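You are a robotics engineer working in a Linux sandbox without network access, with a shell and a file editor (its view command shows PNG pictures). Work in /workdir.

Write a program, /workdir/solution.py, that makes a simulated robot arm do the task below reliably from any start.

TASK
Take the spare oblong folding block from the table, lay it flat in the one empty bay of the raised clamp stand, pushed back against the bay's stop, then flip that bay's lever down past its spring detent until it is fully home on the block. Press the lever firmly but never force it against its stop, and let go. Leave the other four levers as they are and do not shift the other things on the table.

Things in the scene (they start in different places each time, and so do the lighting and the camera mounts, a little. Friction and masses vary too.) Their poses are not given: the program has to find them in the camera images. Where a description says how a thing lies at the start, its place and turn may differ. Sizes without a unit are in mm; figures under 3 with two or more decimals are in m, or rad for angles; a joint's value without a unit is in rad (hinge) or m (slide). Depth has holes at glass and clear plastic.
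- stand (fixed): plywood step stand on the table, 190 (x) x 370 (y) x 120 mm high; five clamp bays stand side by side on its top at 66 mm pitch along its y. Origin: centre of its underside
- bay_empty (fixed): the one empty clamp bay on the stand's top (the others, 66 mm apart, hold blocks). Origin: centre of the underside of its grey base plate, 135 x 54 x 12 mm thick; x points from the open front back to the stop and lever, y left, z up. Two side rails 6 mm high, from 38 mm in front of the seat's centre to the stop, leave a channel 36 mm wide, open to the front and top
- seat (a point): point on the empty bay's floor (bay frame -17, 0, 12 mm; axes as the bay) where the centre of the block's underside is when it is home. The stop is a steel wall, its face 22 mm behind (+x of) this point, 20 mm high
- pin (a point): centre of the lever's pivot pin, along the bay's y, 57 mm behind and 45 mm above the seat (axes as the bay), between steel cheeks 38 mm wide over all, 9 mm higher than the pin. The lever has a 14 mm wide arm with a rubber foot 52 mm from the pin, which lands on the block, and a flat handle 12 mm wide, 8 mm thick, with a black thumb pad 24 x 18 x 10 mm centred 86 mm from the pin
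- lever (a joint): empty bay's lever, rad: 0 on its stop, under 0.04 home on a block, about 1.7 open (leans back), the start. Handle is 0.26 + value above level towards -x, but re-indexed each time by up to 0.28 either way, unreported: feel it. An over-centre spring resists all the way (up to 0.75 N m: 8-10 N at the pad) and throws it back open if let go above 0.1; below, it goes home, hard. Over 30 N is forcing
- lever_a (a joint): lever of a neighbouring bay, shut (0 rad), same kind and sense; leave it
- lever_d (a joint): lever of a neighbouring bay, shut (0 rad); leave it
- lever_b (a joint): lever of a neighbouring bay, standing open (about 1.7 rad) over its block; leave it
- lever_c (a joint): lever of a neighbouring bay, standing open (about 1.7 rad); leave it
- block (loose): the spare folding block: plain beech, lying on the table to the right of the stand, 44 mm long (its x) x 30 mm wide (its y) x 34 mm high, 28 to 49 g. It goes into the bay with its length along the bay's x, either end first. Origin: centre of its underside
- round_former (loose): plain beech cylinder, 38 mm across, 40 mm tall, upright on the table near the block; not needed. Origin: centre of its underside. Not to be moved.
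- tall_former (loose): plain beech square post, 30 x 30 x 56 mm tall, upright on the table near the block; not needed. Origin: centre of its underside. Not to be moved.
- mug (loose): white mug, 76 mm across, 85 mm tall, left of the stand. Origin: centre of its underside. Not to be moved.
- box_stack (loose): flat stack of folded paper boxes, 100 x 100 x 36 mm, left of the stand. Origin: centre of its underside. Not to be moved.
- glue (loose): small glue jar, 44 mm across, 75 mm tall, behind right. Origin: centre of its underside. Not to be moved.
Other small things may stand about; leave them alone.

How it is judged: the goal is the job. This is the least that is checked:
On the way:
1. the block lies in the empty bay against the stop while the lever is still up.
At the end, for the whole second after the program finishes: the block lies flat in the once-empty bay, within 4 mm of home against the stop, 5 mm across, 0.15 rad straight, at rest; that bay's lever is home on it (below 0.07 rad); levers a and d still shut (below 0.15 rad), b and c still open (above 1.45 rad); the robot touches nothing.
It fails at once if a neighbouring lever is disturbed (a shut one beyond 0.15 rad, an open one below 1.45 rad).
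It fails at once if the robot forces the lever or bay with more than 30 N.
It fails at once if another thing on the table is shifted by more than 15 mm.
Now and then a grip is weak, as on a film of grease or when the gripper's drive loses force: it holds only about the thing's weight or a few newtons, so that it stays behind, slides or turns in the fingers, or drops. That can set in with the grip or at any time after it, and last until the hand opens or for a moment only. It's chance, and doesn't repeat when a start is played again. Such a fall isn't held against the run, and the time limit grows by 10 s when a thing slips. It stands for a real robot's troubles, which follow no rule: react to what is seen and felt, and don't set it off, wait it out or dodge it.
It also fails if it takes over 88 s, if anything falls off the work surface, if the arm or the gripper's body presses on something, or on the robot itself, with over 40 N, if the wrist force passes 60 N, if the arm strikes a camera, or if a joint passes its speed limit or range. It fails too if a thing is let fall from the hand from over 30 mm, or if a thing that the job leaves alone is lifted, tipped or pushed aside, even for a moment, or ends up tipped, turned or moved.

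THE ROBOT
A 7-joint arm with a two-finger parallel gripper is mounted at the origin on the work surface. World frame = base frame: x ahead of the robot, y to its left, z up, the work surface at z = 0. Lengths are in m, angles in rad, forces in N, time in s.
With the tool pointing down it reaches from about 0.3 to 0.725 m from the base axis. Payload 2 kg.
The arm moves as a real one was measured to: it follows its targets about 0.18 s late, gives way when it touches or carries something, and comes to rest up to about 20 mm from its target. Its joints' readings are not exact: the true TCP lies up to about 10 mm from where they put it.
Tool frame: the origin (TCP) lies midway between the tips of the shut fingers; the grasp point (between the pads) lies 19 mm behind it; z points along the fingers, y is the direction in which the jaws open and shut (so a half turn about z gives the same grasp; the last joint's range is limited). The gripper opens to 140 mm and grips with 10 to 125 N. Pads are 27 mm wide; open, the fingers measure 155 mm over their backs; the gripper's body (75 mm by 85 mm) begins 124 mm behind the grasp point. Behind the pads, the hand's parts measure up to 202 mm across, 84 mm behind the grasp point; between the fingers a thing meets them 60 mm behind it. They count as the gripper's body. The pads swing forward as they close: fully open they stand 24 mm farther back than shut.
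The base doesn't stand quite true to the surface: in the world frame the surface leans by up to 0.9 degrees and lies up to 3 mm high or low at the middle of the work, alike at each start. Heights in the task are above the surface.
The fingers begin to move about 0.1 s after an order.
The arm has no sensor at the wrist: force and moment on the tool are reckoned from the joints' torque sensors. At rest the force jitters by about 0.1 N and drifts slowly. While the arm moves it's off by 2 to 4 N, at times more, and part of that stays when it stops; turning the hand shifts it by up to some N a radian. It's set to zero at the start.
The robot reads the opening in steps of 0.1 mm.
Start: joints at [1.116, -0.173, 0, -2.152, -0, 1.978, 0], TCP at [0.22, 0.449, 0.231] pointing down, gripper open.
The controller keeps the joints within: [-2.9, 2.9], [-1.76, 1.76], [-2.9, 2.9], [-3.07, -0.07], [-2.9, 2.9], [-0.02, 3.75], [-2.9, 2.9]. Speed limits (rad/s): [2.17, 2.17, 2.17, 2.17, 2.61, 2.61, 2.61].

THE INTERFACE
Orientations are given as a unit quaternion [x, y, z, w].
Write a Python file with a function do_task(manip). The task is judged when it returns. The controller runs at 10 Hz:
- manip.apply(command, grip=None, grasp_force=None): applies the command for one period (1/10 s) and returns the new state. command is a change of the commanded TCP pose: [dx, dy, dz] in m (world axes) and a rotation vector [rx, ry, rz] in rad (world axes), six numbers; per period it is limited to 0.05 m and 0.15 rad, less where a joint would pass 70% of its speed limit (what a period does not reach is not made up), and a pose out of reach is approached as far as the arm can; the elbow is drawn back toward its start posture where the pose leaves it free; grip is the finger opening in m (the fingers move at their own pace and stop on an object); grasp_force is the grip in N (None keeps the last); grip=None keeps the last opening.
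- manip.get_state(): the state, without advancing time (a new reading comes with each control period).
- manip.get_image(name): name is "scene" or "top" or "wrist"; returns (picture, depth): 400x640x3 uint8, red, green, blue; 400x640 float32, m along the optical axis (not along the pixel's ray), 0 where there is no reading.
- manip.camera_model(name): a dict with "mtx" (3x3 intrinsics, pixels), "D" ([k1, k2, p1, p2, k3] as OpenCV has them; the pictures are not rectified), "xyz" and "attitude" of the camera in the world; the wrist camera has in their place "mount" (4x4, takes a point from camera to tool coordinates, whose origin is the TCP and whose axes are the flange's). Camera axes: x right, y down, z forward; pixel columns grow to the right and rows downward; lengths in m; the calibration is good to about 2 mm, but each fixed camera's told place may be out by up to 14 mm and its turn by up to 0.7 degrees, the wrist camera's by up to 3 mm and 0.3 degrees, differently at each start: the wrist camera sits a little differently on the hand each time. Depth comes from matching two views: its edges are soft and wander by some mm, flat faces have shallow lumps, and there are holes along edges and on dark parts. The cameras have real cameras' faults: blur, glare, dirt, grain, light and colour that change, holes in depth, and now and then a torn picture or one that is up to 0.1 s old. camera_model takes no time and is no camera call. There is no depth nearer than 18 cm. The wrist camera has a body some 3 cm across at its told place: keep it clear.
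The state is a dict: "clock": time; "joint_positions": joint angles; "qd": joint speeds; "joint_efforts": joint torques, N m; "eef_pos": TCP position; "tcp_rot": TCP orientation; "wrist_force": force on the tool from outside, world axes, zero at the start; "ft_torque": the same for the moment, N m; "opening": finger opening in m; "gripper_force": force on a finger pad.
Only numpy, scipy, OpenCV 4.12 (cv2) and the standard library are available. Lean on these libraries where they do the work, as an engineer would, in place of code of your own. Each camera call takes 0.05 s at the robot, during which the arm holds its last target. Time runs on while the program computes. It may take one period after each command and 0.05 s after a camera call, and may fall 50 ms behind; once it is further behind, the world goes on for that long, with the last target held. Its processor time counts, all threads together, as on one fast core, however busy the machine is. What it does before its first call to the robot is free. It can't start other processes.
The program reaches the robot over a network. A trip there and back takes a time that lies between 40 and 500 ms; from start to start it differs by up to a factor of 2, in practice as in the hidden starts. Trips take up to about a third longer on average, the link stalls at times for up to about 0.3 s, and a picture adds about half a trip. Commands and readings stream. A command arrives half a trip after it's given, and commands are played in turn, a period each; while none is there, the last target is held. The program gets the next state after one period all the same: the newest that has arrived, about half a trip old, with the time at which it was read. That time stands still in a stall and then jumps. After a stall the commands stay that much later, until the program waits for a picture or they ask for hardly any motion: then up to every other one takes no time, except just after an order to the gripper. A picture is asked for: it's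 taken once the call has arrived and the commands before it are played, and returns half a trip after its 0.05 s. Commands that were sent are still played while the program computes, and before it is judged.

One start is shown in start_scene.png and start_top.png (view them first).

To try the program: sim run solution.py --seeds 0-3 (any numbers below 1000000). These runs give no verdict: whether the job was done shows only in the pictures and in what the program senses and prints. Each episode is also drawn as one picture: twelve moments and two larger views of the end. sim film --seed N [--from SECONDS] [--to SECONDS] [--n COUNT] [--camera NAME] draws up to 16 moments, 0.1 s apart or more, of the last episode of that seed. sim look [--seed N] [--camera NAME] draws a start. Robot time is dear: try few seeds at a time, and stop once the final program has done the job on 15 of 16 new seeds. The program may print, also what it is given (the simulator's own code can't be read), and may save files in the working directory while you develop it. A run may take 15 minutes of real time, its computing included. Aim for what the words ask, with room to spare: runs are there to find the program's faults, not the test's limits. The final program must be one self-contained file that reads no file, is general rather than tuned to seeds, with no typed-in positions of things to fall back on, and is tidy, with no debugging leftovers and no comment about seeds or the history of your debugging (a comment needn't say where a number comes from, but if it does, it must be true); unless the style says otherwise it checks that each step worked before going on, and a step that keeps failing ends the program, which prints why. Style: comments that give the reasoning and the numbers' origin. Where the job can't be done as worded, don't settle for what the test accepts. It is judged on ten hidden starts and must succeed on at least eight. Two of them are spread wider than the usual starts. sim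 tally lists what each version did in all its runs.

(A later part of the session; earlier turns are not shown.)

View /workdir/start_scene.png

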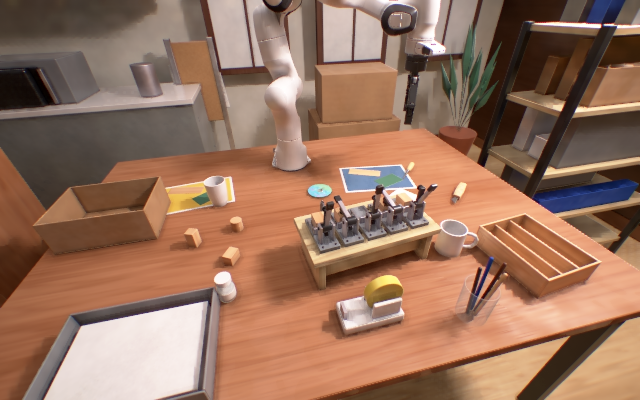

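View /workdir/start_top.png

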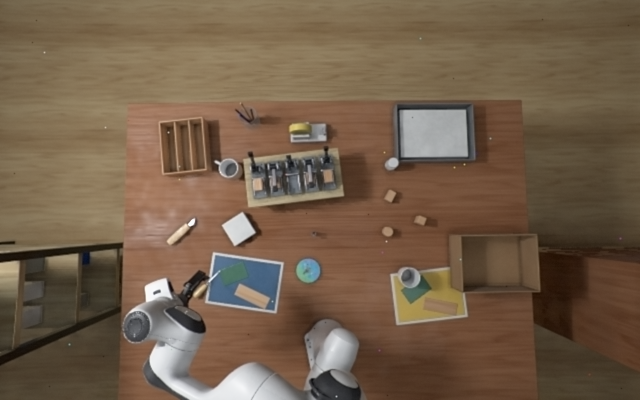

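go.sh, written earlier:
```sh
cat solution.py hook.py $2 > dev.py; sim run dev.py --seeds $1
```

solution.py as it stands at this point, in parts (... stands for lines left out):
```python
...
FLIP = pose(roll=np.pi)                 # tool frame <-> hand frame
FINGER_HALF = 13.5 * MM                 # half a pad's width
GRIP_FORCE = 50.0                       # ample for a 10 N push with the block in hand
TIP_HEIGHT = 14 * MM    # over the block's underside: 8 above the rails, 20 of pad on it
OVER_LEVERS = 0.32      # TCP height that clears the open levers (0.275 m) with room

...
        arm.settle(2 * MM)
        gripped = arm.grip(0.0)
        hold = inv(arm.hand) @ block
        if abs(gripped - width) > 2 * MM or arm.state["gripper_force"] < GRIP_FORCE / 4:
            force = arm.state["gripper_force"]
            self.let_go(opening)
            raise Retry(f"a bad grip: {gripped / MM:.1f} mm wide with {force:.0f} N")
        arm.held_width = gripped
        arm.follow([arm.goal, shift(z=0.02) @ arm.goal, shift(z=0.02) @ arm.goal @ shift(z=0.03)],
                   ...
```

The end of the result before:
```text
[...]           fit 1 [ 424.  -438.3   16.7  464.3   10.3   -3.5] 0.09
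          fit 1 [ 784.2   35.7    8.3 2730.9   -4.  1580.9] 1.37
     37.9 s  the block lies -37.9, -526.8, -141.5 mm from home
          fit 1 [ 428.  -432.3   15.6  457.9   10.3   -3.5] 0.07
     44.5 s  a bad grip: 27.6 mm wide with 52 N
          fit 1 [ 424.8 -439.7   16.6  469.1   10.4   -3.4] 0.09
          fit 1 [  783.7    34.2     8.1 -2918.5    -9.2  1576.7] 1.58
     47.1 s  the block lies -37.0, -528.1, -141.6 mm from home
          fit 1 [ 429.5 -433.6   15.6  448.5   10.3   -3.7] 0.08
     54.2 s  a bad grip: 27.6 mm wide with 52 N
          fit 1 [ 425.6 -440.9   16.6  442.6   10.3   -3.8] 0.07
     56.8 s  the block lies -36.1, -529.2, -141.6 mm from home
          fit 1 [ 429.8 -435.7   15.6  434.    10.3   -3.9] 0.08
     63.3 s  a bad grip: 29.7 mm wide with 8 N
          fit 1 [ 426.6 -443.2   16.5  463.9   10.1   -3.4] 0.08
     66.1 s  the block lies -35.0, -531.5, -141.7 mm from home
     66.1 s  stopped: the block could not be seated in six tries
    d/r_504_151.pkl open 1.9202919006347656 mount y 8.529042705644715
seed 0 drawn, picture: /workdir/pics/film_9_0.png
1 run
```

```bash
cd /workdir; python3 - <<'E'
s=open('solution.py').read()
s=s.replace("""        if abs(gripped - width) > 2 * MM or arm.state["gripper_force"] < GRIP_FORCE / 4:
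            force = arm.state["gripper_force"]
""","""        force = arm.state["gripper_force"]
        if abs(gripped + SQUEEZE - width) > 2 * MM or force < GRIP_FORCE / 2:
""")
s=s.replace("""TIP_HEIGHT =""","""SQUEEZE = 2.4 * MM      # measured: at that force the opening reads this much too small
TIP_HEIGHT =""")
open('solution.py','w').write(s)
E
bash go.sh 0-1
```

```text
seed 0: ran (40.98 s, 0.83 s of it while the program computed)
  peaks (forces smoothed over 0.04 s; joint_speed as a share of its limit): {'wrist_N': 19.1, 'joint_speed': 0.45}
  printed:
          fit 25 [504.2 151.9 128.  -46.5 -16.8  -3.2] 0.1
      3.5 s  bay 2 from the right is empty
          fit 1 [ 423.8 -432.    21.2  455.3    0.3   -6.8] 0.09
          fit 1 [ 424.9 -426.2   15.7  508.8    0.7   -6.7] 0.08
     13.6 s  the block is in the hand
          hold [-0.1  0.   3.8  0.   1.8  0. ] [1.6 0.  4.4 0.  3.7 0. ]
          fit 25 [502.5 155.2 127.  -38.3 -13.5  -2.5] 0.11
     22.9 s  touched down -0.4 mm above the floor
          fit 25 [503.5 151.4 126.8 -44.6 -15.7  -4.3] 0.37
          fit 1 [ 481.9   84.7  155.6 3099.4   13.1  -23.2] 0.07
          fit 1 [ 482.1   84.4  157.3 3096.2   12.8 1540.6] 0.19
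          fit 1 [ 477.5   84.8  150.7 2822.7 1546.8 -285.9] 0.12
          fit 1 [ 877.1  491.    31.3 -379.2 1559.9 2176. ] 2.16
     28.2 s  the block lies -1.1, -1.7, -0.2 mm from home
     36.8 s  pressed with 17 N at 0.29 rad
     39.6 s  the lever is home, its handle 0.36 rad above level
     39.6 s  done
    d/r_503_151.pkl open 1.9188600778579712 mount y 8.65751679216777
seed 1: ran (40.53 s, 0.84 s of it while the program computed)
  peaks (forces smoothed over 0.04 s; joint_speed as a share of its limit): {'wrist_N': 15.32, 'joint_speed': 0.59}
  printed:
          fit 25 [652.5 109.4 127.4 116.2 -14.8  -5.6] 0.11
      4.3 s  bay 3 from the right is empty
          fit 1 [ 476.3 -210.2   17.2 2773.7    2.6    3.3] 0.07
          fit 1 [ 478.6 -204.3   17.4 2804.7    2.5    3.4] 0.07
     13.1 s  the block is in the hand
          hold [-1.   0.   2.1  0.   0.7  0. ] [-0.8  0.   2.3  0.   0.7  0. ]
          fit 25 [652.3 112.5 126.8 123.5 -18.4  -5.4] 0.11
     22.4 s  touched down 0.3 mm above the floor
          fit 25 [652.6 109.3 126.8 117.5 -16.8  -6.4] 0.37
          fit 1 [634.5 106.  155.5  96.1   1.2  22.1] 0.08
          fit 1 [ 634.7  105.8  157.2  109.4   10.5 1571.9] 0.17
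          fit 1 [ 630.8  105.8  150.8 1246.1 1529.1 1156.2] 0.17
     27.6 s  the block lies -0.9, -1.3, 0.0 mm from home
     36.2 s  pressed with 16 N at 0.15 rad
     39.2 s  the lever is home, its handle 0.20 rad above level
     39.2 s  done
    d/r_652_109.pkl open 1.7544450759887695 mount y 11.610042419607804
seed 0 drawn, picture: /workdir/pics/film_11_0.png
seed 1 drawn, picture: /workdir/pics/film_11_1.png
2 run
```

View /workdir/pics/film_11_0.png

```bash
cd /workdir; cat > tr.py <<'E'
import pickle,sys
from solution import *
np.set_printoptions(precision=1,suppress=True,linewidth=200)
r=pickle.load(open(sys.argv[1],'rb'));seat=r['stand']@shift(y=BAY_Y[r['empty']])@SEAT_IN_BAY
st=int(sys.argv[4]) if len(sys.argv)>4 else 1
for g,t,s in r['ticks'][::st]:
    if float(sys.argv[2])<s['clock']<float(sys.argv[3]):
        h=from_quat(s['eef_pos'],s['tcp_rot'])@FLIP
        e=transform(inv(seat@PIN_FROM_SEAT)@h,np.array([-.0135,0,0]))
        print('%.2f'%s['clock'],coords(inv(seat)@g)[:3]*1000,coords(inv(seat)@h)*1000,'F',s['wrist_force']@seat[:3,:3],'trim',t[:3]*1000,'r %.0f a %.2f'%(1000*np.hypot(e[0],e[2]),np.arctan2(e[2],-e[0])),'%.1f %.0f'%(s['opening']*1000,s['gripper_force']))
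E
python3 tr.py d/r_503_151.pkl 18 38.5; sim film --seed 0 --from 30 --to 38 --n 12 --camera wrist
```

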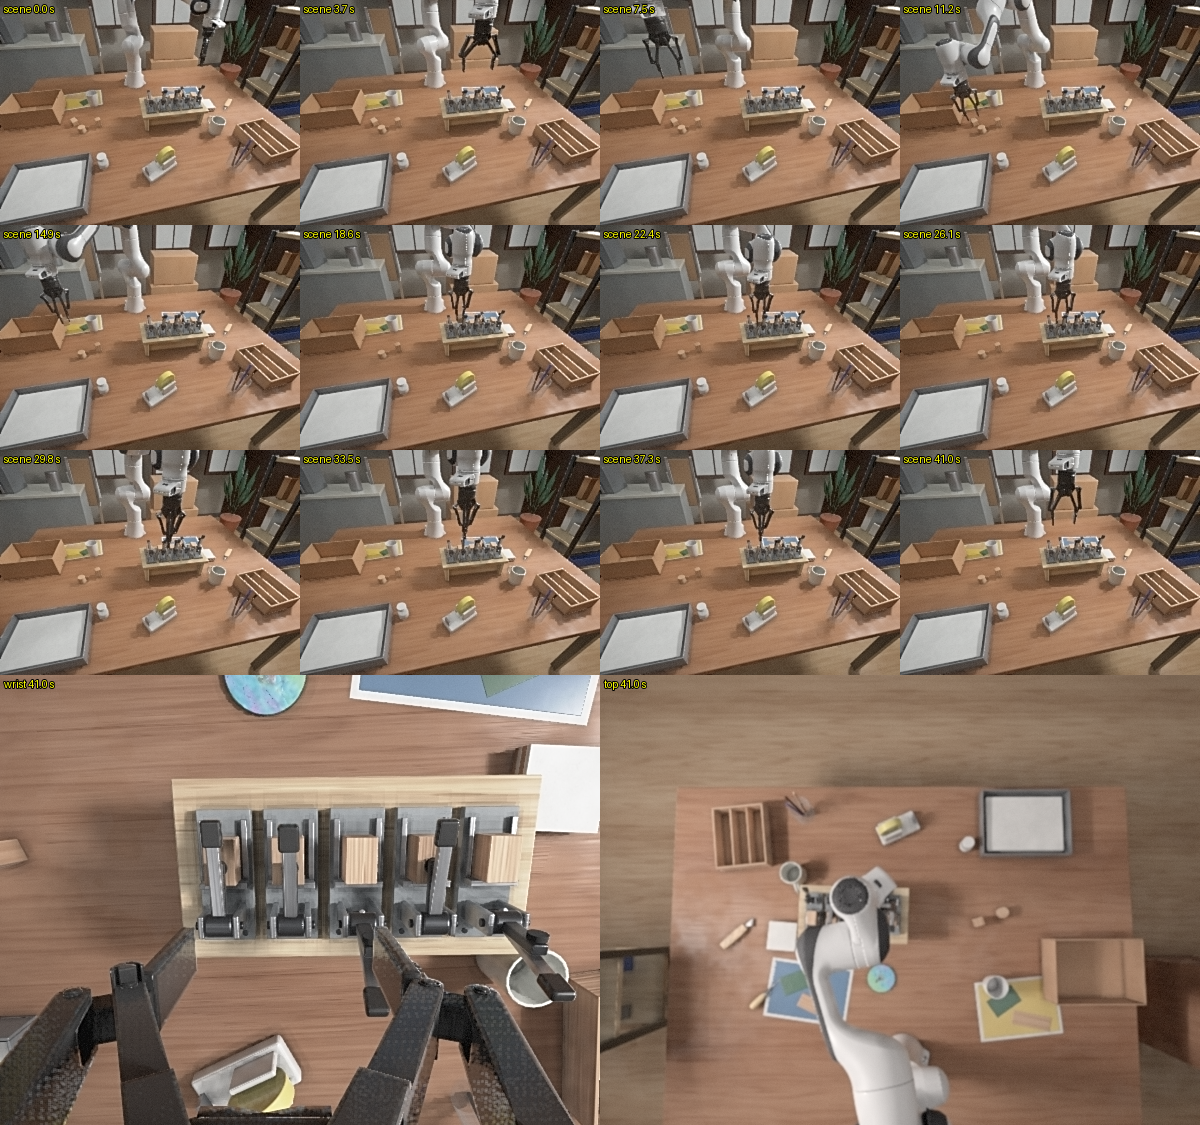

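```text
18.04 [-20.4   0.6  49.3] [-71.7  -0.5  52.4  17.4 -20.8  -8.9] F [ 6.8 -4.1  0.3] trim [-0. -0.  0.] r 142 a 0.05 27.6 52
18.14 [-13.4   0.6  49.3] [-53.5   0.1  51.1  16.9 -14.4  -4.4] F [ 5.7 -4.4 -0.7] trim [-0. -0.  0.] r 124 a 0.05 27.6 52
18.23 [-10.2   0.5  49.3] [-39.2  -0.2  49.3  15.4  -7.4   0.5] F [ 4.1 -6.1 -1.1] trim [-0. -0.  0.] r 110 a 0.04 27.6 52
18.33 [-9.4  0.5 49.3] [-27.4  -1.2  47.2  13.5  -0.    5.1] F [ 6.1 -6.9 -1.8] trim [-0. -0.  0.] r 98 a 0.02 27.6 52
18.44 [-9.4  0.5 49.3] [-19.3  -1.9  45.4  11.9   5.5   9. ] F [ 5.5 -6.5 -0.3] trim [-0. -0.  0.] r 90 a 0.01 27.6 52
18.53 [-9.4  0.5 49.3] [-15.9  -1.6  44.6  11.6   7.9  11.1] F [ 5.8 -6.1  0.5] trim [-0. -0.  0.] r 86 a -0.00 27.6 52
18.63 [-9.4  0.5 49.3] [-14.7  -0.7  44.5  12.    8.6  11.8] F [ 5.3 -5.9 -0.8] trim [-0. -0.  0.] r 85 a -0.00 27.6 52
18.74 [-9.4  0.5 49.3] [-14.7   0.4  45.   12.9   7.6  11.3] F [ 4.6 -5.9 -0.8] trim [-0. -0.  0.] r 85 a 0.00 27.6 52
18.84 [-9.4  0.5 49.3] [-14.7   1.1  45.5  13.4   6.8  10.9] F [ 4.9 -5.7 -1.2] trim [-0. -0.  0.] r 85 a 0.01 27.6 52
18.94 [-9.4  0.5 49.3] [-14.7   1.2  46.   13.7   6.   10.7] F [ 5.7 -6.4 -1.1] trim [-0. -0.  0.] r 85 a 0.01 27.6 52
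19.04 [-9.4  0.5 49.3] [-14.6   1.1  46.4  13.6   5.2  10.6] F [ 5.8 -6.4 -1.5] trim [-0. -0.  0.] r 85 a 0.02 27.6 52
19.43 [-10.    1.3  44.9] [-14.4   1.   47.1  13.5   4.1  10.9] F [ 5.7 -5.6 -1.7] trim [ 1.   0.  -0.1] r 85 a 0.03 27.6 52
19.52 [-10.6   1.9  41. ] [-14.5   0.9  46.9  13.3   4.5  10.4] F [ 6.  -5.8 -1.3] trim [ 2.  -0.  -0.3] r 85 a 0.02 27.6 52
19.62 [-11.2   2.5  37.2] [-14.5   1.   45.8  12.2   5.7   8.3] F [ 6.3 -4.9 -0.6] trim [ 3.  -0.  -0.4] r 85 a 0.01 27.6 52
19.73 [-11.8   3.2  33.3] [-13.5   1.9  43.4  10.9   5.3   6.5] F [ 5.9 -5.1  0.7] trim [ 4.  -0.  -0.5] r 84 a -0.02 27.6 52
19.82 [-12.2   3.5  30.8] [-12.1   3.1  40.1   9.7   4.9   5.2] F [ 5.4 -5.5  0. ] trim [ 4.7 -0.1 -0.6] r 83 a -0.06 27.6 52
19.93 [-12.2   3.5  30.8] [-10.9   4.3  36.    8.7   4.7   4.2] F [ 5.7 -5.1  0.4] trim [ 4.7 -0.1 -0.6] r 82 a -0.11 27.6 52
20.02 [-12.2   3.5  30.8] [-10.4   5.   32.2   8.    5.5   3.4] F [ 5.7 -4.4  0.2] trim [ 4.7 -0.1 -0.6] r 82 a -0.16 27.6 52
20.12 [-12.2   3.5  30.8] [-10.4   5.2  30.1   7.8   7.1   3.1] F [ 5.4 -3.8  0.3] trim [ 4.3 -0.4 -0.9] r 82 a -0.18 27.6 52
20.23 [-12.2   3.5  30.8] [-10.3   5.1  29.7   7.6   7.5   3.1] F [ 5.5 -3.9  0.2] trim [ 3.9 -0.8 -0.8] r 82 a -0.19 27.6 52
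20.32 [-12.2   3.5  30.8] [-10.    5.   29.9   7.3   6.5   3.1] F [ 5.7 -4.   0.2] trim [ 3.5 -1.1 -0.6] r 82 a -0.18 27.6 52
20.43 [-12.2   3.5  30.8] [-9.8  4.8 29.8  7.   5.3  3. ] F [ 5.8 -4.6 -0.3] trim [ 3.  -1.4 -0.3] r 82 a -0.19 27.6 52
20.52 [-12.2   3.5  30.8] [-9.7  4.7 29.5  6.8  4.5  2.9] F [ 5.9 -4.4 -0. ] trim [ 2.5 -1.7 -0.1] r 82 a -0.19 27.6 52
20.62 [-12.2   3.5  30.8] [-9.8  4.5 29.1  6.6  3.8  2.7] F [ 6.2 -4.  -0.3] trim [ 1.9 -1.9  0.2] r 82 a -0.20 27.6 52
20.73 [-12.2   3.5  30.8] [-9.9  4.4 28.7  6.5  3.3  2.5] F [ 6.3 -3.9 -0.2] trim [ 1.4 -2.1  0.5] r 82 a -0.20 27.6 52
20.82 [-12.2   3.5  30.8] [-10.    4.3  28.3   6.4   3.    2.3] F [ 6.2 -4.4  0.2] trim [ 0.9 -2.2  1. ] r 82 a -0.20 27.6 52
20.93 [-12.2   3.5  30.8] [-10.2   4.3  28.1   6.4   2.9   2.1] F [ 6.  -4.1 -0.3] trim [ 0.4 -2.4  1.5] r 82 a -0.21 27.6 52
21.02 [-12.2   3.5  30.8] [-10.3   4.2  28.1   6.4   2.7   1.9] F [ 6.1 -3.9 -0.1] trim [-0.1 -2.5  2.1] r 83 a -0.21 27.6 52
21.12 [-12.2   3.5  30.8] [-10.6   4.1  28.3   6.3   2.2   1.7] F [ 6.  -4.2 -0.3] trim [-0.5 -2.7  2.7] r 83 a -0.20 27.6 52
21.23 [-12.2   3.5  30.8] [-10.8   3.9  28.8   6.3   1.1   1.5] F [ 6.4 -4.2 -0. ] trim [-0.9 -2.7  3.3] r 83 a -0.20 27.6 52
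21.32 [-12.2   3.5  30.8] [-11.1   3.8  29.5   6.3  -0.3   1.4] F [ 5.9 -3.8 -0.4] trim [-1.2 -2.8  3.7] r 83 a -0.19 27.6 52
21.43 [-12.2   3.5  30.8] [-11.4   3.6  30.2   6.2  -1.6   1.3] F [ 6.4 -3.4 -0.3] trim [-1.4 -2.8  4. ] r 83 a -0.18 27.6 52
21.52 [-12.2   3.6  28.4] [-11.7   3.5  30.7   6.2  -2.8   1.2] F [ 6.1 -3.5 -0.6] trim [-1.6 -2.9  4. ] r 83 a -0.17 27.6 52
21.62 [-12.2   3.6  26.4] [-12.1   3.4  31.1   6.2  -3.5   1.1] F [ 6.2 -3.7 -1.1] trim [-1.7 -2.8  4. ] r 84 a -0.17 27.6 52
21.73 [-12.2   3.6  24.4] [-12.4   3.2  30.3   6.   -3.9   1. ] F [ 6.4 -3.5 -1. ] trim [-1.7 -2.8  4. ] r 84 a -0.18 27.6 52
21.82 [-12.2   3.6  22.4] [-13.    3.   28.8   5.9  -4.3   0.9] F [ 6.7 -3.2 -0.5] trim [-1.7 -2.7  4. ] r 85 a -0.19 27.6 52
21.93 [-12.2   3.6  20.4] [-13.6   2.8  27.    5.8  -4.6   0.7] F [ 6.3 -3.7  0.2] trim [-1.5 -2.6  4. ] r 86 a -0.21 27.6 52
22.02 [-12.2   3.6  18.5] [-14.2   2.6  25.4   5.8  -4.9   0.7] F [ 6.  -3.7  0.1] trim [-1.2 -2.5  4. ] r 87 a -0.23 27.6 52
22.12 [-12.2   3.6  16.5] [-14.6   2.4  24.1   5.7  -5.5   0.7] F [ 5.8 -3.8  0.1] trim [-0.7 -2.3  4. ] r 88 a -0.24 27.6 52
22.22 [-12.2   3.6  14.5] [-14.9   2.3  23.    5.7  -6.1   0.8] F [ 5.9 -3.8 -0.1] trim [-0.2 -2.   4. ] r 88 a -0.25 27.6 52
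22.32 [-12.2   3.6  12.5] [-15.1   2.3  21.7   5.7  -6.9   1. ] F [ 5.7 -3.8 -0.2] trim [ 0.4 -1.8  4. ] r 89 a -0.27 27.6 52
22.43 [-12.2   3.6  10.5] [-15.1   2.3  20.4   5.8  -7.2   1.1] F [ 6.1 -3.4  0.2] trim [ 1.1 -1.5  4. ] r 89 a -0.28 27.6 52
22.52 [-12.2   3.6   8.6] [-14.9   2.5  18.9   5.8  -7.    1.4] F [ 5.6 -3.3  0.1] trim [ 1.7 -1.3  4. ] r 89 a -0.30 27.6 52
22.62 [-12.2   3.6   6.6] [-14.3   2.7  16.8   5.9  -6.1   1.6] F [ 5.7 -4.4 -0.4] trim [ 2.3 -1.1  4.1] r 89 a -0.32 27.6 52
22.73 [-12.2   3.6   4.6] [-13.9   3.   14.5   6.   -5.    1.8] F [ 5.7 -5.  -1.4] trim [ 2.8 -0.9  4.1] r 90 a -0.35 27.6 52
22.82 [-12.2   3.6   2.6] [-13.3   3.1  12.3   6.1  -3.9   2. ] F [ 4.  -3.8 11.6] trim [ 3.2 -0.8  4.1] r 90 a -0.37 27.6 53
22.93 [-12.3   3.6   0.7] [-12.8   3.2  12.4   6.   -5.    2.4] F [ 5.2 -3.9  3. ] trim [ 3.4 -0.7  4.1] r 89 a -0.37 27.6 52
23.02 [-12.5   3.5   5.4] [-12.8   3.2  12.4   6.   -5.1   2.3] F [ 4.7 -4.1  4.3] trim [ 3.4 -0.7  4.1] r 89 a -0.37 27.6 52
23.12 [-12.7   3.3  10.1] [-12.7   3.2  12.4   6.   -5.1   2.2] F [ 4.7 -4.3  4. ] trim [ 3.4 -0.7  4.1] r 89 a -0.37 27.6 52
23.22 [-12.8   3.2  12.4] [-12.7   3.2  12.4   6.1  -5.1   2.4] F [ 4.7 -4.   3. ] trim [ 3.4 -0.7  4.1] r 89 a -0.37 27.6 52
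23.32 [-9.3  3.2 12.4] [-12.7   3.2  12.5   6.2  -5.2   2.7] F [ 5.1 -4.   1.5] trim [ 3.4 -0.7  4.1] r 89 a -0.37 27.6 52
23.43 [-6.3  3.3 12.4] [-12.6   3.2  12.6   6.4  -5.3   2.9] F [ 5.7 -3.9 -0.2] trim [ 3.4 -0.7  4.1] r 89 a -0.37 27.6 52
23.52 [-3.4  3.3 12.4] [-12.3   2.9  12.8   6.4  -5.8   2.7] F [ 5.4 -3.8 -0.5] trim [ 3.4 -0.7  4. ] r 89 a -0.37 27.6 52
23.62 [-0.4  3.3 12.4] [-11.1   2.4  13.5   6.1  -7.6   2.6] F [ 5.1 -4.9 -1.7] trim [ 3.4 -0.6  4. ] r 87 a -0.37 27.6 52
23.72 [ 2.6  3.3 12.4] [-9.   2.2 14.3  5.6 -9.6  2.7] F [ 4.4 -5.3 -1. ] trim [ 3.4 -0.5  3.7] r 85 a -0.37 27.6 52
23.82 [ 5.6  3.3 12.4] [ -6.    2.2  14.8   5.1 -11.1   3.1] F [ 4.8 -5.  -1.2] trim [ 3.4 -0.2  3.3] r 82 a -0.38 27.6 52
23.93 [ 8.5  3.4 12.4] [ -3.7   2.3  14.4   4.8 -10.    3.2] F [ 0.5 -5.6 -0.5] trim [ 3.5 -0.   2.8] r 80 a -0.39 27.6 52
24.02 [11.5  3.4 12.4] [-3.4  2.8 12.4  5.3 -5.8  2.9] F [-2.  -6.4  6.4] trim [3.5 0.2 2.3] r 81 a -0.42 27.6 53
24.06 [14.5  3.4 12.4] [-3.5  2.7 12.4  5.1 -3.7  2.6] F [-0.5 -6.2  1.4] trim [3.5 0.3 2.3] r 81 a -0.42 27.6 52
24.06 [17.5  3.4 12.4] [-3.5  2.7 12.4  5.1 -3.7  2.6] F [-0.5 -6.2  1.4] trim [3.5 0.4 2.3] r 81 a -0.42 27.6 52
24.32 [17.5  3.4 12.4] [-3.4  2.7 12.4  3.7  7.   1.7] F [-2.5 -6.8  3.3] trim [3.5 0.4 2.3] r 81 a -0.41 27.6 52
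24.43 [20.4  3.4 12.4] [-3.4  2.7 12.4  3.5  9.6  1.4] F [-2.7 -7.   3.5] trim [3.5 0.6 2.3] r 81 a -0.41 27.6 52
24.52 [23.4  3.5 12.4] [-3.4  2.7 12.5  3.4 11.3  1.2] F [-3.8 -6.8  3.5] trim [3.5 0.7 2.3] r 81 a -0.41 27.6 52
24.62 [12.7  3.1 12.4] [-3.4  2.7 12.5  3.2 13.8  1. ] F [-3.7 -6.7  3.8] trim [3.5 0.7 2.3] r 81 a -0.41 27.6 53
24.73 [ 2.   2.8 12.4] [-3.3  2.7 12.6  3.2 15.7  0.8] F [-5.8 -6.5  4.3] trim [3.5 0.7 2.3] r 81 a -0.41 27.6 53
24.82 [-3.4  2.7 12.5] [-3.3  2.7 12.6  3.4 17.9  0.4] F [-5.8 -6.5  4.7] trim [3.5 0.7 2.3] r 80 a -0.41 27.6 53
24.92 [-3.4  2.7 12.5] [-3.4  2.7 12.6  3.5 18.6  0.3] F [-4.  -6.9  3.8] trim [3.5 0.7 2.3] r 81 a -0.41 27.6 53
25.02 [-3.4  2.7 12.5] [-3.6  2.7 12.5  3.  18.8 -0.4] F [-1.7 -7.3  3.3] trim [3.5 0.7 2.3] r 81 a -0.41 27.6 52
25.12 [-3.4  2.7 12.5] [-3.8  2.8 12.5  2.7 18.7 -1.3] F [ 1.5 -6.9  1.2] trim [3.5 0.7 2.3] r 81 a -0.41 27.6 52
25.23 [-3.4  2.7 12.5] [-3.   3.5 12.7  3.9 16.1 -0.7] F [ 4.8 -5.4 -1.7] trim [3.5 0.7 2.3] r 80 a -0.41 46.7 0
25.32 [-3.4  2.7 12.5] [-2.3  4.3 12.9  5.1 13.8 -0. ] F [ 4.4 -5.1 -1.2] trim [3.5 0.7 2.3] r 80 a -0.41 48.0 0
25.43 [-3.3  2.7 19.9] [-2.2  4.6 12.9  5.5 13.2  0.3] F [ 4.9 -5.6 -1.7] trim [3.2 0.3 2.3] r 79 a -0.41 48.0 0
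25.52 [-3.2  2.7 26.8] [-2.2  4.6 12.9  5.5 13.2  0.4] F [ 4.8 -5.4 -1.4] trim [ 3.  -0.1  2.3] r 79 a -0.41 48.0 0
25.62 [-3.1  2.7 33.8] [-2.1  4.5 12.9  5.3 13.2  0.6] F [ 5.1 -5.7 -1.5] trim [ 2.7 -0.5  2.3] r 79 a -0.41 48.0 0
25.73 [-3.1  2.7 40.7] [-2.   4.5 13.2  5.  12.8  0.9] F [ 4.7 -5.6 -1.1] trim [ 2.4 -0.9  2.3] r 79 a -0.41 48.0 0
25.82 [-3.   2.7 47.6] [-0.9  4.6 15.2  4.7  8.7  1.9] F [ 4.4 -5.4 -1.5] trim [ 2.1 -1.2  2.3] r 77 a -0.39 48.0 0
25.93 [-2.9  2.6 54.5] [ 2.3  5.  20.6  4.  -2.2  4.3] F [ 5.  -5.3 -1. ] trim [ 1.5 -1.6  2.3] r 72 a -0.34 48.0 0
26.02 [-2.8  2.6 61.5] [ 4.2  5.  27.3  3.4 -9.5  5.8] F [ 5.6 -4.4  0.1] trim [ 0.3 -2.1  2.3] r 69 a -0.26 48.0 0
26.12 [-2.8  2.6 62.5] [  4.5   4.7  34.8   2.8 -12.3   6.2] F [ 6.1 -5.3 -0.8] trim [-1.4 -2.5  2.3] r 67 a -0.16 48.0 0
26.22 [-2.8  2.6 64.5] [  4.2   4.4  41.9   2.2 -13.4   6.3] F [ 4.9 -5.9 -2.2] trim [-1.2 -2.1  2. ] r 66 a -0.05 48.0 0
26.32 [-2.7  2.6 70.4] [  3.4   3.8  49.9   1.7 -12.6   5.9] F [ 4.5 -5.7 -2.2] trim [-1.  -1.8  1.7] r 67 a 0.07 48.0 0
26.43 [-2.6  2.6 82.4] [  2.4   3.4  55.9   1.3 -11.5   5.6] F [ 4.4 -6.4 -1.1] trim [-0.9 -1.5  1.4] r 69 a 0.16 48.0 0
26.52 [ -2.3   2.6 100.3] [  1.6   3.1  59.1   1.  -10.5   5.5] F [ 4.5 -5.8 -1.2] trim [-0.7 -1.3  1.2] r 70 a 0.20 68.2 0
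26.62 [ -0.4   2.6 122.1] [ 1.   3.  61.3  1.1 -7.9  5.1] F [ 4.5 -6.9 -2.6] trim [-0.6 -1.1  1. ] r 71 a 0.23 93.3 0
26.73 [  3.    2.6 143.8] [ 0.6  3.  66.1  1.3 -3.3  4.3] F [ 4.7 -6.4 -3. ] trim [-0.5 -0.9  0.9] r 73 a 0.29 100.0 0
26.82 [  7.9   2.7 161.5] [ 0.6  3.1 76.4  1.5  1.5  3.3] F [ 5.3 -6.8 -2.5] trim [-0.4 -0.8  0.7] r 77 a 0.42 100.0 0
26.92 [ 12.8   2.8 173.3] [ 1.3  3.2 91.8  1.4  4.1  2.8] F [ 5.  -5.7 -3.2] trim [-0.4 -0.7  0.6] r 84 a 0.59 100.0 0
26.92 [ 17.5   2.9 179.1] [ 1.3  3.2 91.8  1.4  4.1  2.8] F [ 5.  -5.7 -3.2] trim [-0.3 -0.6  0.5] r 84 a 0.59 100.0 0
26.92 [ 20.6   3.  180.9] [ 1.3  3.2 91.8  1.4  4.1  2.8] F [ 5.  -5.7 -3.2] trim [-0.3 -0.5  0.5] r 84 a 0.59 100.0 0
27.22 [ 22.2   3.  180.9] [  9.9   3.2 157.2  -2.1  -5.9   6. ] F [ 5.3 -3.4 -0.7] trim [-0.2 -0.4  0.4] r 127 a 1.08 100.0 0
27.32 [ 22.2   3.  180.9] [ 13.3   2.9 171.9  -4.3 -12.1   8. ] F [ 6.2 -4.8 -1.4] trim [-0.2 -0.4  0.4] r 139 a 1.15 100.0 0
27.43 [ 22.2   3.  180.9] [ 16.4   2.7 178.5  -5.8 -13.8   8.9] F [ 6.  -4.8 -0.3] trim [-0.2 -0.4  0.4] r 144 a 1.19 100.0 0
27.52 [ 22.2   3.  180.9] [ 19.9   2.9 180.2  -7.  -12.6   9.1] F [ 5.  -4.6  0.1] trim [-0.2 -0.4  0.4] r 144 a 1.21 100.0 0
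27.62 [ 22.2   3.  180.9] [ 22.6   3.2 179.1  -7.6  -9.9   8.9] F [ 4.4 -4.1 -0.1] trim [-0.2 -0.4  0.4] r 142 a 1.23 100.0 0
27.73 [ 22.2   3.  180.9] [ 24.5   3.5 177.   -7.8  -6.1   8.3] F [ 4.4 -5.  -0.4] trim [-0.2 -0.4  0.4] r 140 a 1.24 100.0 0
27.82 [ 22.2   3.  180.9] [ 25.2   3.8 175.8  -7.6  -4.    8. ] F [ 4.  -5.3 -0.4] trim [-0.2 -0.4  0.4] r 138 a 1.24 100.0 0
27.93 [ 22.2   3.  180.9] [ 25.4   3.9 175.8  -7.4  -3.4   7.9] F [ 3.7 -5.1 -0.2] trim [-0.2 -0.4  0.4] r 138 a 1.24 100.0 0
28.02 [ 22.2   3.  180.9] [ 25.4   4.  176.2  -7.2  -3.5   8. ] F [ 3.9 -5.1 -0.3] trim [-0.2 -0.4  0.4] r 139 a 1.24 100.0 0
28.42 [ 24.1   3.  180.9] [ 25.5   4.1 176.6  -7.2  -3.8   8.2] F [ 3.7 -4.8 -0.2] trim [-0.2 -0.4  0.3] r 139 a 1.24 100.0 0
28.42 [ 30.1   2.8 180.8] [ 25.5   4.1 176.6  -7.2  -3.8   8.2] F [ 3.7 -4.8 -0.2] trim [-0.2 -0.3  0.3] r 139 a 1.24 100.0 0
28.42 [ 42.    2.5 180.6] [ 25.5   4.1 176.6  -7.2  -3.8   8.2] F [ 3.7 -4.8 -0.2] trim [-0.1 -0.3  0.2] r 139 a 1.24 100.0 0
28.77 [ 59.4   2.  179.8] [ 26.3   3.9 177.   -7.8  -4.7   8.5] F [ 4.4 -4.4 -0.5] trim [-0.1 -0.2  0.2] r 139 a 1.25 42.2 0
28.86 [ 80.3   1.5 176.6] [ 27.    3.9 177.1  -8.1  -4.9   8.6] F [ 3.7 -3.9 -0.8] trim [-0.1 -0.2  0.2] r 139 a 1.25 19.3 0
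28.97 [100.7   0.9 169. ] [ 30.4   4.  177.7  -9.2  -6.7   9.4] F [ 3.4 -4.8 -0.1] trim [-0.1 -0.2  0.1] r 139 a 1.28 0.1 0
29.07 [117.2   0.5 157.7] [ 38.2   4.  178.8  -9.9 -10.2  11. ] F [ 3.8 -5.2 -0.5] trim [-0.1 -0.1  0.1] r 137 a 1.33 0.0 0
29.17 [127.7   0.2 144.8] [ 51.5   3.8 179.3 -10.4 -14.5  12.8] F [ 3.3 -5.9 -0.3] trim [-0.1 -0.1  0.1] r 135 a 1.43 0.0 0
29.27 [132.7   0.  132.4] [ 68.7   3.5 177.6 -11.2 -16.8  14. ] F [ 4.9 -5.3 -0.1] trim [-0.1 -0.1  0.1] r 132 a 1.56 0.0 0
29.37 [134.2   0.  122.6] [ 86.6   3.  171.3 -12.  -13.5  13.1] F [ 5.  -4.9  0.8] trim [-0.  -0.1  0.1] r 127 a 1.70 0.0 0
29.47 [134.2   0.  117. ] [101.7   2.5 160.  -12.9  -3.5  10.2] F [ 6.2 -5.  -0.1] trim [-0.  -0.1  0.1] r 119 a 1.84 0.0 0
29.57 [134.2   0.  115.2] [114.7   2.6 145.3 -13.5   3.4   7.8] F [ 4.7 -4.6  0.9] trim [-0.  -0.1  0.1] r 110 a 1.99 0.0 0
29.67 [134.2   0.  115.2] [123.5   3.  130.1 -13.9   8.1   6.1] F [ 6.9 -5.1 -1.7] trim [-0.  -0.1  0.1] r 100 a 2.13 0.0 0
29.77 [134.2   0.  115.2] [127.8   3.4 118.2 -14.   12.7   4.8] F [ 5.8 -4.3 -1.2] trim [-0.  -0.1  0.1] r 93 a 2.23 0.0 0
29.87 [134.2   0.  115.2] [129.9   3.8 112.  -14.   15.2   4.2] F [ 5.1 -4.1 -0.3] trim [ 1.3 -0.9 -0.6] r 90 a 2.29 0.0 0
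29.97 [134.2   0.  115.2] [130.4   3.9 110.7 -14.   15.5   4.1] F [ 4.5 -3.8  0.2] trim [ 2.2 -1.7  0.1] r 89 a 2.31 0.0 0
30.07 [134.2   0.  115.2] [130.9   3.9 110.8 -13.4  14.    4.3] F [ 4.8 -4.5  0.1] trim [ 3.  -2.6  1.2] r 89 a 2.31 0.0 0
30.15 [134.2   0.  115.2] [131.7   3.8 111.  -11.6  11.8   4.2] F [ 4.7 -4.1  0.4] trim [ 3.7 -3.5  2.1] r 90 a 2.32 0.0 0
30.15 [134.2   0.  115.2] [131.7   3.8 111.  -11.6  11.8   4.2] F [ 4.7 -4.1  0.4] trim [ 4.2 -4.4  3.1] r 90 a 2.32 0.0 0
30.37 [134.2   0.  115.2] [134.1   2.2 111.5  -5.5   5.5   2.6] F [ 5.3 -3.8 -0.3] trim [ 4.2 -4.4  3.1] r 92 a 2.33 0.0 0
30.47 [134.2   0.  115.2] [134.9   1.4 111.6  -3.3   3.5   1.9] F [ 6.  -3.9 -0.5] trim [ 4.2 -4.8  3.9] r 93 a 2.34 0.0 0
30.57 [134.2   0.  115.2] [135.5   0.8 111.8  -1.3   1.8   1.2] F [ 5.6 -4.3 -0.5] trim [ 4.  -5.1  4.7] r 93 a 2.34 0.0 0
30.66 [134.2   0.  115.2] [136.    0.3 111.9   0.3   0.6   0.5] F [ 5.9 -4.2 -0.3] trim [ 3.7 -5.3  5.4] r 94 a 2.34 0.0 0
30.77 [134.2   0.  115.2] [136.2  -0.2 112.4   1.6  -0.4  -0.1] F [ 5.4 -4.1 -0. ] trim [ 3.3 -5.3  6.1] r 94 a 2.34 0.0 0
30.87 [134.2   0.  115.2] [136.3  -0.4 113.2   2.2  -1.7  -0.3] F [ 5.8 -4.2  0.4] trim [ 2.8 -5.3  6.7] r 95 a 2.34 0.0 0
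30.96 [134.2   0.  115.2] [136.5  -0.5 114.    2.4  -3.1  -0.4] F [ 5.3 -4.6  0.2] trim [ 2.3 -5.2  7.2] r 95 a 2.33 0.0 0
31.07 [134.2   0.  115.2] [136.6  -0.5 115.    2.4  -4.7  -0.1] F [ 5.7 -4.9 -0.3] trim [ 1.8 -5.   7.4] r 96 a 2.33 0.0 0
31.17 [134.2   0.  115.2] [136.7  -0.5 115.8   2.4  -5.8   0.1] F [ 5.9 -4.8 -0.1] trim [ 1.3 -4.9  7.5] r 97 a 2.32 0.0 0
31.27 [128.7   0.  115.2] [136.8  -0.5 116.3   2.4  -6.7   0.2] F [ 6.4 -5.  -0.8] trim [ 1.3 -4.8  7.3] r 97 a 2.32 0.0 0
31.37 [123.7   0.  115.2] [136.8  -0.5 116.6   2.4  -7.1   0.3] F [ 6.2 -4.9 -0.7] trim [ 1.3 -4.7  7.1] r 98 a 2.32 0.0 0
31.47 [118.8   0.  115.4] [136.9  -0.5 117.1   2.4  -7.9   0.5] F [ 6.1 -4.6 -0.8] trim [ 1.3 -4.6  6.8] r 98 a 2.32 0.0 0
31.57 [114.3   0.  117.8] [136.   -0.6 117.9   2.4  -8.5   0.6] F [ 6.4 -4.9 -0.4] trim [ 1.4 -4.5  6.4] r 98 a 2.30 0.0 0
31.67 [109.8   0.  119.9] [133.   -1.2 118.2   2.4  -6.8   0.5] F [ 6.8 -5.  -0.2] trim [ 1.4 -4.3  5.8] r 96 a 2.28 0.0 0
31.76 [105.2   0.  121.8] [129.4  -1.6 118.8   2.7  -5.2   0.4] F [ 6.3 -4.8 -0.6] trim [ 1.4 -4.1  5.1] r 94 a 2.24 0.0 0
31.87 [100.5   0.  123.4] [125.   -1.7 120.5   3.8  -4.7   0.7] F [ 7.2 -5.2 -0.5] trim [ 1.4 -3.7  4.3] r 93 a 2.20 0.0 0
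31.97 [ 95.7   0.  124.8] [120.8  -1.5 122.3   5.3  -4.9   1.2] F [ 7.2 -5.4 -0.8] trim [ 1.5 -3.4  3.2] r 92 a 2.15 0.0 0
32.07 [ 90.8   0.  126. ] [116.4  -1.3 123.9   6.9  -4.5   1.5] F [ 6.9 -4.8 -0.4] trim [ 0.8 -3.   1.8] r 91 a 2.10 0.0 0
32.16 [ 85.9   0.  126.9] [112.   -1.1 124.8   8.5  -3.3   1.6] F [ 6.5 -5.3 -0.4] trim [ 0.2 -2.7  0.5] r 90 a 2.05 0.0 0
32.27 [ 81.    0.  127.5] [107.8  -1.1 126.6   9.8  -3.6   1.9] F [ 8.7 -5.   0.9] trim [-0.2 -2.5 -0.6] r 90 a 2.00 -0.0 1
32.37 [ 76.   0. 128.] [103.9  -1.2 128.2  10.9  -4.1   2.2] F [ 8.4 -4.   1.6] trim [-0.7 -2.2 -1.7] r 90 a 1.95 -0.0 1
32.47 [ 71.    0.  128.1] [100.1  -1.1 129.6  12.2  -6.2   2.7] F [ 9.  -4.7  0.8] trim [-1.  -1.9 -2.9] r 90 a 1.91 -0.0 2
32.56 [ 66.   0. 128.] [ 96.9  -1.1 130.7  13.2  -9.2   3.4] F [10.  -5.6  1.6] trim [-1.4 -1.7 -4.1] r 90 a 1.87 -0.0 2
32.67 [ 61.    0.  127.6] [ 92.9  -1.1 131.8  14.4 -13.2   4.2] F [10.6 -6.7  3.1] trim [-1.7 -1.4 -5.4] r 90 a 1.82 -0.0 2
32.77 [ 56.1   0.  126.9] [ 89.3  -1.1 132.8  13.5 -16.9   4.6] F [10.8 -5.9  5.2] trim [-1.9 -1.2 -6.7] r 90 a 1.78 -0.0 2
32.87 [ 51.2   0.  125.9] [ 85.2  -1.1 133.1  11.3 -19.2   4.5] F [ 9.5 -5.7  5.5] trim [-2.1 -0.9 -8.1] r 89 a 1.74 -0.0 2
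32.97 [ 46.4   0.  124.6] [ 80.7  -0.9 132.5   8.5 -19.7   3.9] F [ 9.7 -6.1  5.8] trim [-2.3 -0.7 -9.4] r 88 a 1.69 -0.0 3
33.07 [ 41.7   0.  123. ] [ 76.   -0.7 131.    5.5 -18.5   3.2] F [10.5 -5.3  6.6] trim [ -2.4  -0.5 -10.5] r 86 a 1.63 -0.0 3
33.17 [ 37.    0.  121.1] [ 71.3  -0.4 128.8   2.8 -16.    2.5] F [11.7 -5.   5.8] trim [ -2.4  -0.3 -11.2] r 84 a 1.58 -0.0 3
33.26 [ 32.5   0.  119. ] [ 68.2  -0.1 127.    0.7 -16.    1.9] F [12.4 -5.7  6.6] trim [ -2.4  -0.2 -11.3] r 82 a 1.54 -0.0 3
33.37 [ 28.2   0.  116.5] [ 65.2   0.  125.7  -1.1 -17.    1.4] F [13.8 -5.2  7.7] trim [ -2.4  -0.2 -11.1] r 81 a 1.51 -0.0 3
33.47 [ 23.9   0.  113.9] [ 62.2   0.1 125.   -2.3 -17.2   1.4] F [13.1 -5.4  8.1] trim [ -2.4  -0.2 -10.6] r 80 a 1.47 -0.0 4
33.57 [ 19.9   0.  110.9] [ 58.8   0.1 124.4  -2.9 -16.9   1.3] F [13.1 -5.1  7.9] trim [ -2.5  -0.2 -10. ] r 80 a 1.42 -0.0 4
33.67 [ 16.    0.  107.8] [ 55.2   0.1 123.9  -3.  -16.2   1.1] F [13.5 -5.6  8.3] trim [-2.6 -0.3 -9.3] r 80 a 1.38 -0.0 4
33.77 [ 12.4   0.  104.4] [ 51.4   0.1 123.2  -2.7 -14.7   0.7] F [13.2 -5.   9.2] trim [-2.7 -0.3 -8.8] r 80 a 1.33 -0.0 4
33.87 [  8.9   0.  100.8] [ 47.4   0.1 122.3  -2.1 -12.6   0.2] F [12.3 -5.5 11.7] trim [-2.9 -0.3 -8.2] r 81 a 1.28 -0.0 5
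33.97 [ 5.6  0.  97. ] [ 43.3   0.1 121.2  -1.4  -9.9  -0.4] F [11.8 -6.2 11.5] trim [-3.  -0.3 -7.7] r 81 a 1.23 -0.0 5
34.07 [ 2.6  0.  93. ] [ 39.1   0.1 119.7  -0.6  -6.5  -1.2] F [12.5 -5.5  9.7] trim [-3.2 -0.3 -7.2] r 81 a 1.17 -0.0 5
34.17 [-0.1  0.  88.9] [ 34.8   0.1 117.4   0.2  -3.   -2.1] F [10.9 -5.2 14.2] trim [-3.4 -0.3 -6.8] r 81 a 1.11 -0.0 5
34.27 [-2.6  0.  84.5] [ 30.1   0.2 115.2   0.9   0.7  -3. ] F [10.8 -5.2 14.1] trim [-3.6 -0.3 -6.4] r 81 a 1.05 -0.0 5
34.37 [-4.9  0.  80.1] [ 24.9   0.1 112.3   1.5   4.9  -4. ] F [11.3 -5.7 13.8] trim [-3.8 -0.3 -6. ] r 81 a 0.98 -0.0 5
34.47 [-6.8  0.  75.5] [ 19.1   0.2 108.4   2.1  10.6  -5.4] F [ 8.8 -5.4 14. ] trim [-4.1 -0.4 -5.6] r 82 a 0.89 -0.0 5
34.57 [-7.4  0.  74.1] [ 12.7   0.2 103.1   2.7  18.5  -7.3] F [ 6.8 -4.6 14.1] trim [-4.3 -0.4 -5.4] r 82 a 0.79 -0.0 5
34.67 [-7.9  0.  72.7] [ 5.9  0.2 96.1  3.3 28.3 -9.7] F [ 6.  -2.1 11.9] trim [-4.5 -0.4 -5.2] r 83 a 0.67 -0.0 4
34.77 [-8.5  0.  70.8] [ -0.4   0.3  87.6   3.9  38.6 -12.2] F [ 5.2 -3.5  5.7] trim [-4.6 -0.5 -5.1] r 83 a 0.55 -0.0 2
34.87 [-9.   0.  69.4] [ -5.2   0.3  78.7   4.3  46.1 -13.9] F [ 6.  -3.7  0.9] trim [-4.7 -0.5 -5. ] r 83 a 0.43 0.0 1
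34.97 [-9.4  0.  67.9] [ -7.1  -0.1  73.    4.3  46.2 -13.9] F [ 3.8 -4.9  9.9] trim [-4.8 -0.6 -5. ] r 83 a 0.35 0.0 5
35.07 [-9.8  0.  66.5] [ -7.2  -0.2  73.1   4.2  39.1 -12.3] F [ 5.  -4.5  9.4] trim [-4.9 -0.5 -5. ] r 83 a 0.35 0.0 6
35.17 [-10.2   0.   65.1] [ -7.2  -0.1  73.3   3.8  30.1 -10.3] F [ 5.1 -4.3  6.9] trim [-5.  -0.5 -4.9] r 83 a 0.35 0.0 4
35.27 [-10.6   0.   63.1] [-7.2 -0.1 73.5  3.  19.2 -7.9] F [ 5.1 -4.5  6.9] trim [-5.1 -0.5 -4.9] r 83 a 0.35 0.0 4
35.37 [-11.    0.   61.6] [-7.3 -0.2 73.6  2.1  7.5 -5.2] F [ 5.3 -4.2  7.6] trim [-5.2 -0.4 -4.9] r 83 a 0.35 0.0 4
35.46 [-11.2   0.   60.2] [-7.3 -0.2 73.7  1.3 -2.8 -2.9] F [ 4.8 -4.1  8.5] trim [-5.2 -0.4 -4.9] r 83 a 0.35 0.0 4
35.56 [-11.5   0.   58.7] [ -7.3  -0.1  73.8   0.5 -12.5  -0.4] F [ 4.9 -4.8  9.2] trim [-5.3 -0.4 -4.8] r 83 a 0.35 0.0 5
35.67 [-11.7   0.   57.2] [ -7.4  -0.1  73.8  -0.1 -20.2   1.6] F [ 5.3 -4.8 10. ] trim [-5.3 -0.3 -4.8] r 83 a 0.35 0.0 5
35.77 [-12.    0.   55.2] [ -7.4  -0.   73.8  -0.4 -24.5   2.7] F [ 4.9 -5.1 10.9] trim [-5.3 -0.3 -4.8] r 83 a 0.35 0.0 5
35.87 [-12.2   0.   53.8] [ -7.5   0.   73.8  -0.5 -26.2   3.2] F [ 4.7 -5.  11.8] trim [-5.3 -0.3 -4.8] r 83 a 0.35 0.0 6
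35.97 [-12.3   0.   52.3] [ -7.5   0.   73.8  -0.5 -26.3   3.3] F [ 4.8 -5.3 12.3] trim [-5.3 -0.3 -4.8] r 83 a 0.35 0.0 6
36.07 [-12.4   0.   50.8] [ -7.5   0.   73.7  -0.5 -26.2   3.3] F [ 5.1 -5.2 12.5] trim [-5.4 -0.3 -4.8] r 83 a 0.35 0.0 6
36.16 [-12.5   0.   49.3] [ -7.5   0.   73.7  -0.6 -26.2   3.4] F [ 5.  -5.4 12.9] trim [-5.4 -0.3 -4.8] r 83 a 0.35 0.0 6
36.27 [-12.6   0.   47.3] [ -7.5   0.   73.7  -0.9 -26.    3.6] F [ 4.7 -5.4 14.3] trim [-5.4 -0.3 -4.8] r 83 a 0.35 0.0 7
36.37 [-12.6   0.   45.8] [ -7.6   0.   73.6  -1.4 -25.7   4.1] F [ 4.5 -5.4 15.5] trim [-5.4 -0.3 -4.8] r 83 a 0.35 0.0 8
36.47 [-12.6   0.   45.8] [ -7.6   0.   73.5  -2.1 -25.3   4.7] F [ 4.1 -5.4 17.2] trim [-5.4 -0.3 -4.8] r 83 a 0.35 0.0 8
36.56 [-12.6   0.   45.8] [ -7.6   0.   73.4  -2.8 -25.    5.2] F [ 4.  -5.5 18.3] trim [-5.4 -0.3 -4.8] r 83 a 0.35 0.0 9
36.67 [-12.6   0.   45.8] [ -7.6   0.   73.4  -3.2 -24.9   5.7] F [ 3.6 -5.4 18.3] trim [-5.4 -0.3 -4.8] r 83 a 0.35 0.0 9
36.77 [-12.6   0.   45.8] [ -7.6  -0.   73.4  -3.4 -24.9   5.8] F [ 3.6 -5.6 18.3] trim [-5.4 -0.3 -4.8] r 83 a 0.35 0.0 9
36.86 [-10.6  -0.   56.8] [ -7.6  -0.   73.4  -3.4 -24.9   5.8] F [ 3.5 -5.5 18.5] trim [-5.4 -0.3 -4.8] r 83 a 0.35 0.0 9
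36.97 [-8.6 -0.  67.9] [ -7.6   0.   73.4  -3.4 -25.    5.8] F [ 3.4 -5.5 17.8] trim [-5.4 -0.3 -4.8] r 83 a 0.35 0.0 9
37.07 [-7.6 -0.  73.4] [ -7.3   0.1  73.7  -3.5 -25.5   6. ] F [ 2.4 -5.5 13.5] trim [-5.4 -0.3 -4.8] r 83 a 0.35 0.0 6
37.17 [-7.8 -0.  80.8] [ -7.2   0.   74.   -3.7 -25.5   6.1] F [ 3.3 -5.3  8.2] trim [-5.4 -0.4 -4.8] r 83 a 0.35 0.0 4
37.27 [-8.  -0.1 87.7] [ -7.2  -0.   74.2  -3.8 -25.5   6.1] F [ 4.1 -5.3  5.1] trim [-5.5 -0.4 -4.8] r 83 a 0.36 -0.0 3
37.37 [-8.1 -0.1 94.6] [ -7.2  -0.1  74.6  -3.9 -24.9   6. ] F [ 5.7 -5.2  0.3] trim [-5.6 -0.3 -4.8] r 83 a 0.36 -0.0 0
37.47 [ -8.3  -0.2 101.5] [ -8.5  -0.8  75.3  -4.7 -20.1   5.1] F [ 6.1 -5.7 -0.8] trim [-5.7 -0.3 -4.8] r 84 a 0.36 0.0 0
37.57 [ -8.5  -0.2 108.5] [ -9.6  -1.6  78.1  -5.9 -13.9   3.8] F [ 5.7 -6.2 -1.9] trim [-5.5 -0.2 -4.8] r 87 a 0.39 0.0 0
37.67 [ -8.6  -0.2 113.4] [ -9.3  -1.8  83.2  -6.4 -10.9   3.2] F [ 4.8 -6.4 -1. ] trim [-5.1  0.2 -4.8] r 88 a 0.45 0.0 0
37.77 [ -8.6  -0.2 115.4] [ -8.4  -1.6  89.8  -6.5 -10.2   3. ] F [ 4.7 -7.  -0.3] trim [-4.3  0.1 -4.1] r 91 a 0.51 0.0 0
37.87 [ -8.8  -0.3 121.4] [ -7.4  -1.5  96.4  -6.6 -12.2   3.4] F [ 5.1 -5.7 -0.8] trim [-3.7  0.1 -3.5] r 93 a 0.58 0.0 0
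37.97 [ -7.6  -0.3 131.8] [ -6.4  -1.3 101.7  -6.7 -16.    4.2] F [ 5.  -4.7 -2.1] trim [-3.1  0.1 -2.9] r 95 a 0.63 22.3 0
38.07 [ -4.3  -0.4 144.8] [ -6.1  -1.3 106.2  -6.8 -18.3   4.7] F [ 4.4 -4.4 -2.2] trim [-2.7  0.1 -2.5] r 98 a 0.67 47.3 0
38.17 [  1.2  -0.5 158.3] [ -6.1  -1.3 112.7  -6.9 -18.    4.6] F [ 5.5 -6.3 -2.4] trim [-2.3  0.1 -2.1] r 102 a 0.72 72.4 0
38.27 [  7.5  -0.6 169.9] [ -5.1  -1.2 123.2  -7.  -17.    4.3] F [ 7.6 -5.9 -2.9] trim [-1.9  0.1 -1.8] r 109 a 0.80 97.4 0
38.37 [ 14.   -0.7 177.4] [ -3.2  -1.  137.6  -7.5 -17.3   4.3] F [ 6.1 -5.3 -0.5] trim [-1.6  0.  -1.5] r 118 a 0.90 100.0 0
38.46 [ 19.1  -0.8 180.4] [ -0.4  -1.1 152.5  -8.9 -18.2   4.8] F [ 5.1 -5.5 -1.1] trim [-1.4  0.  -1.3] r 129 a 0.99 100.0 0
picture: /workdir/pics/part_0_0.png
```

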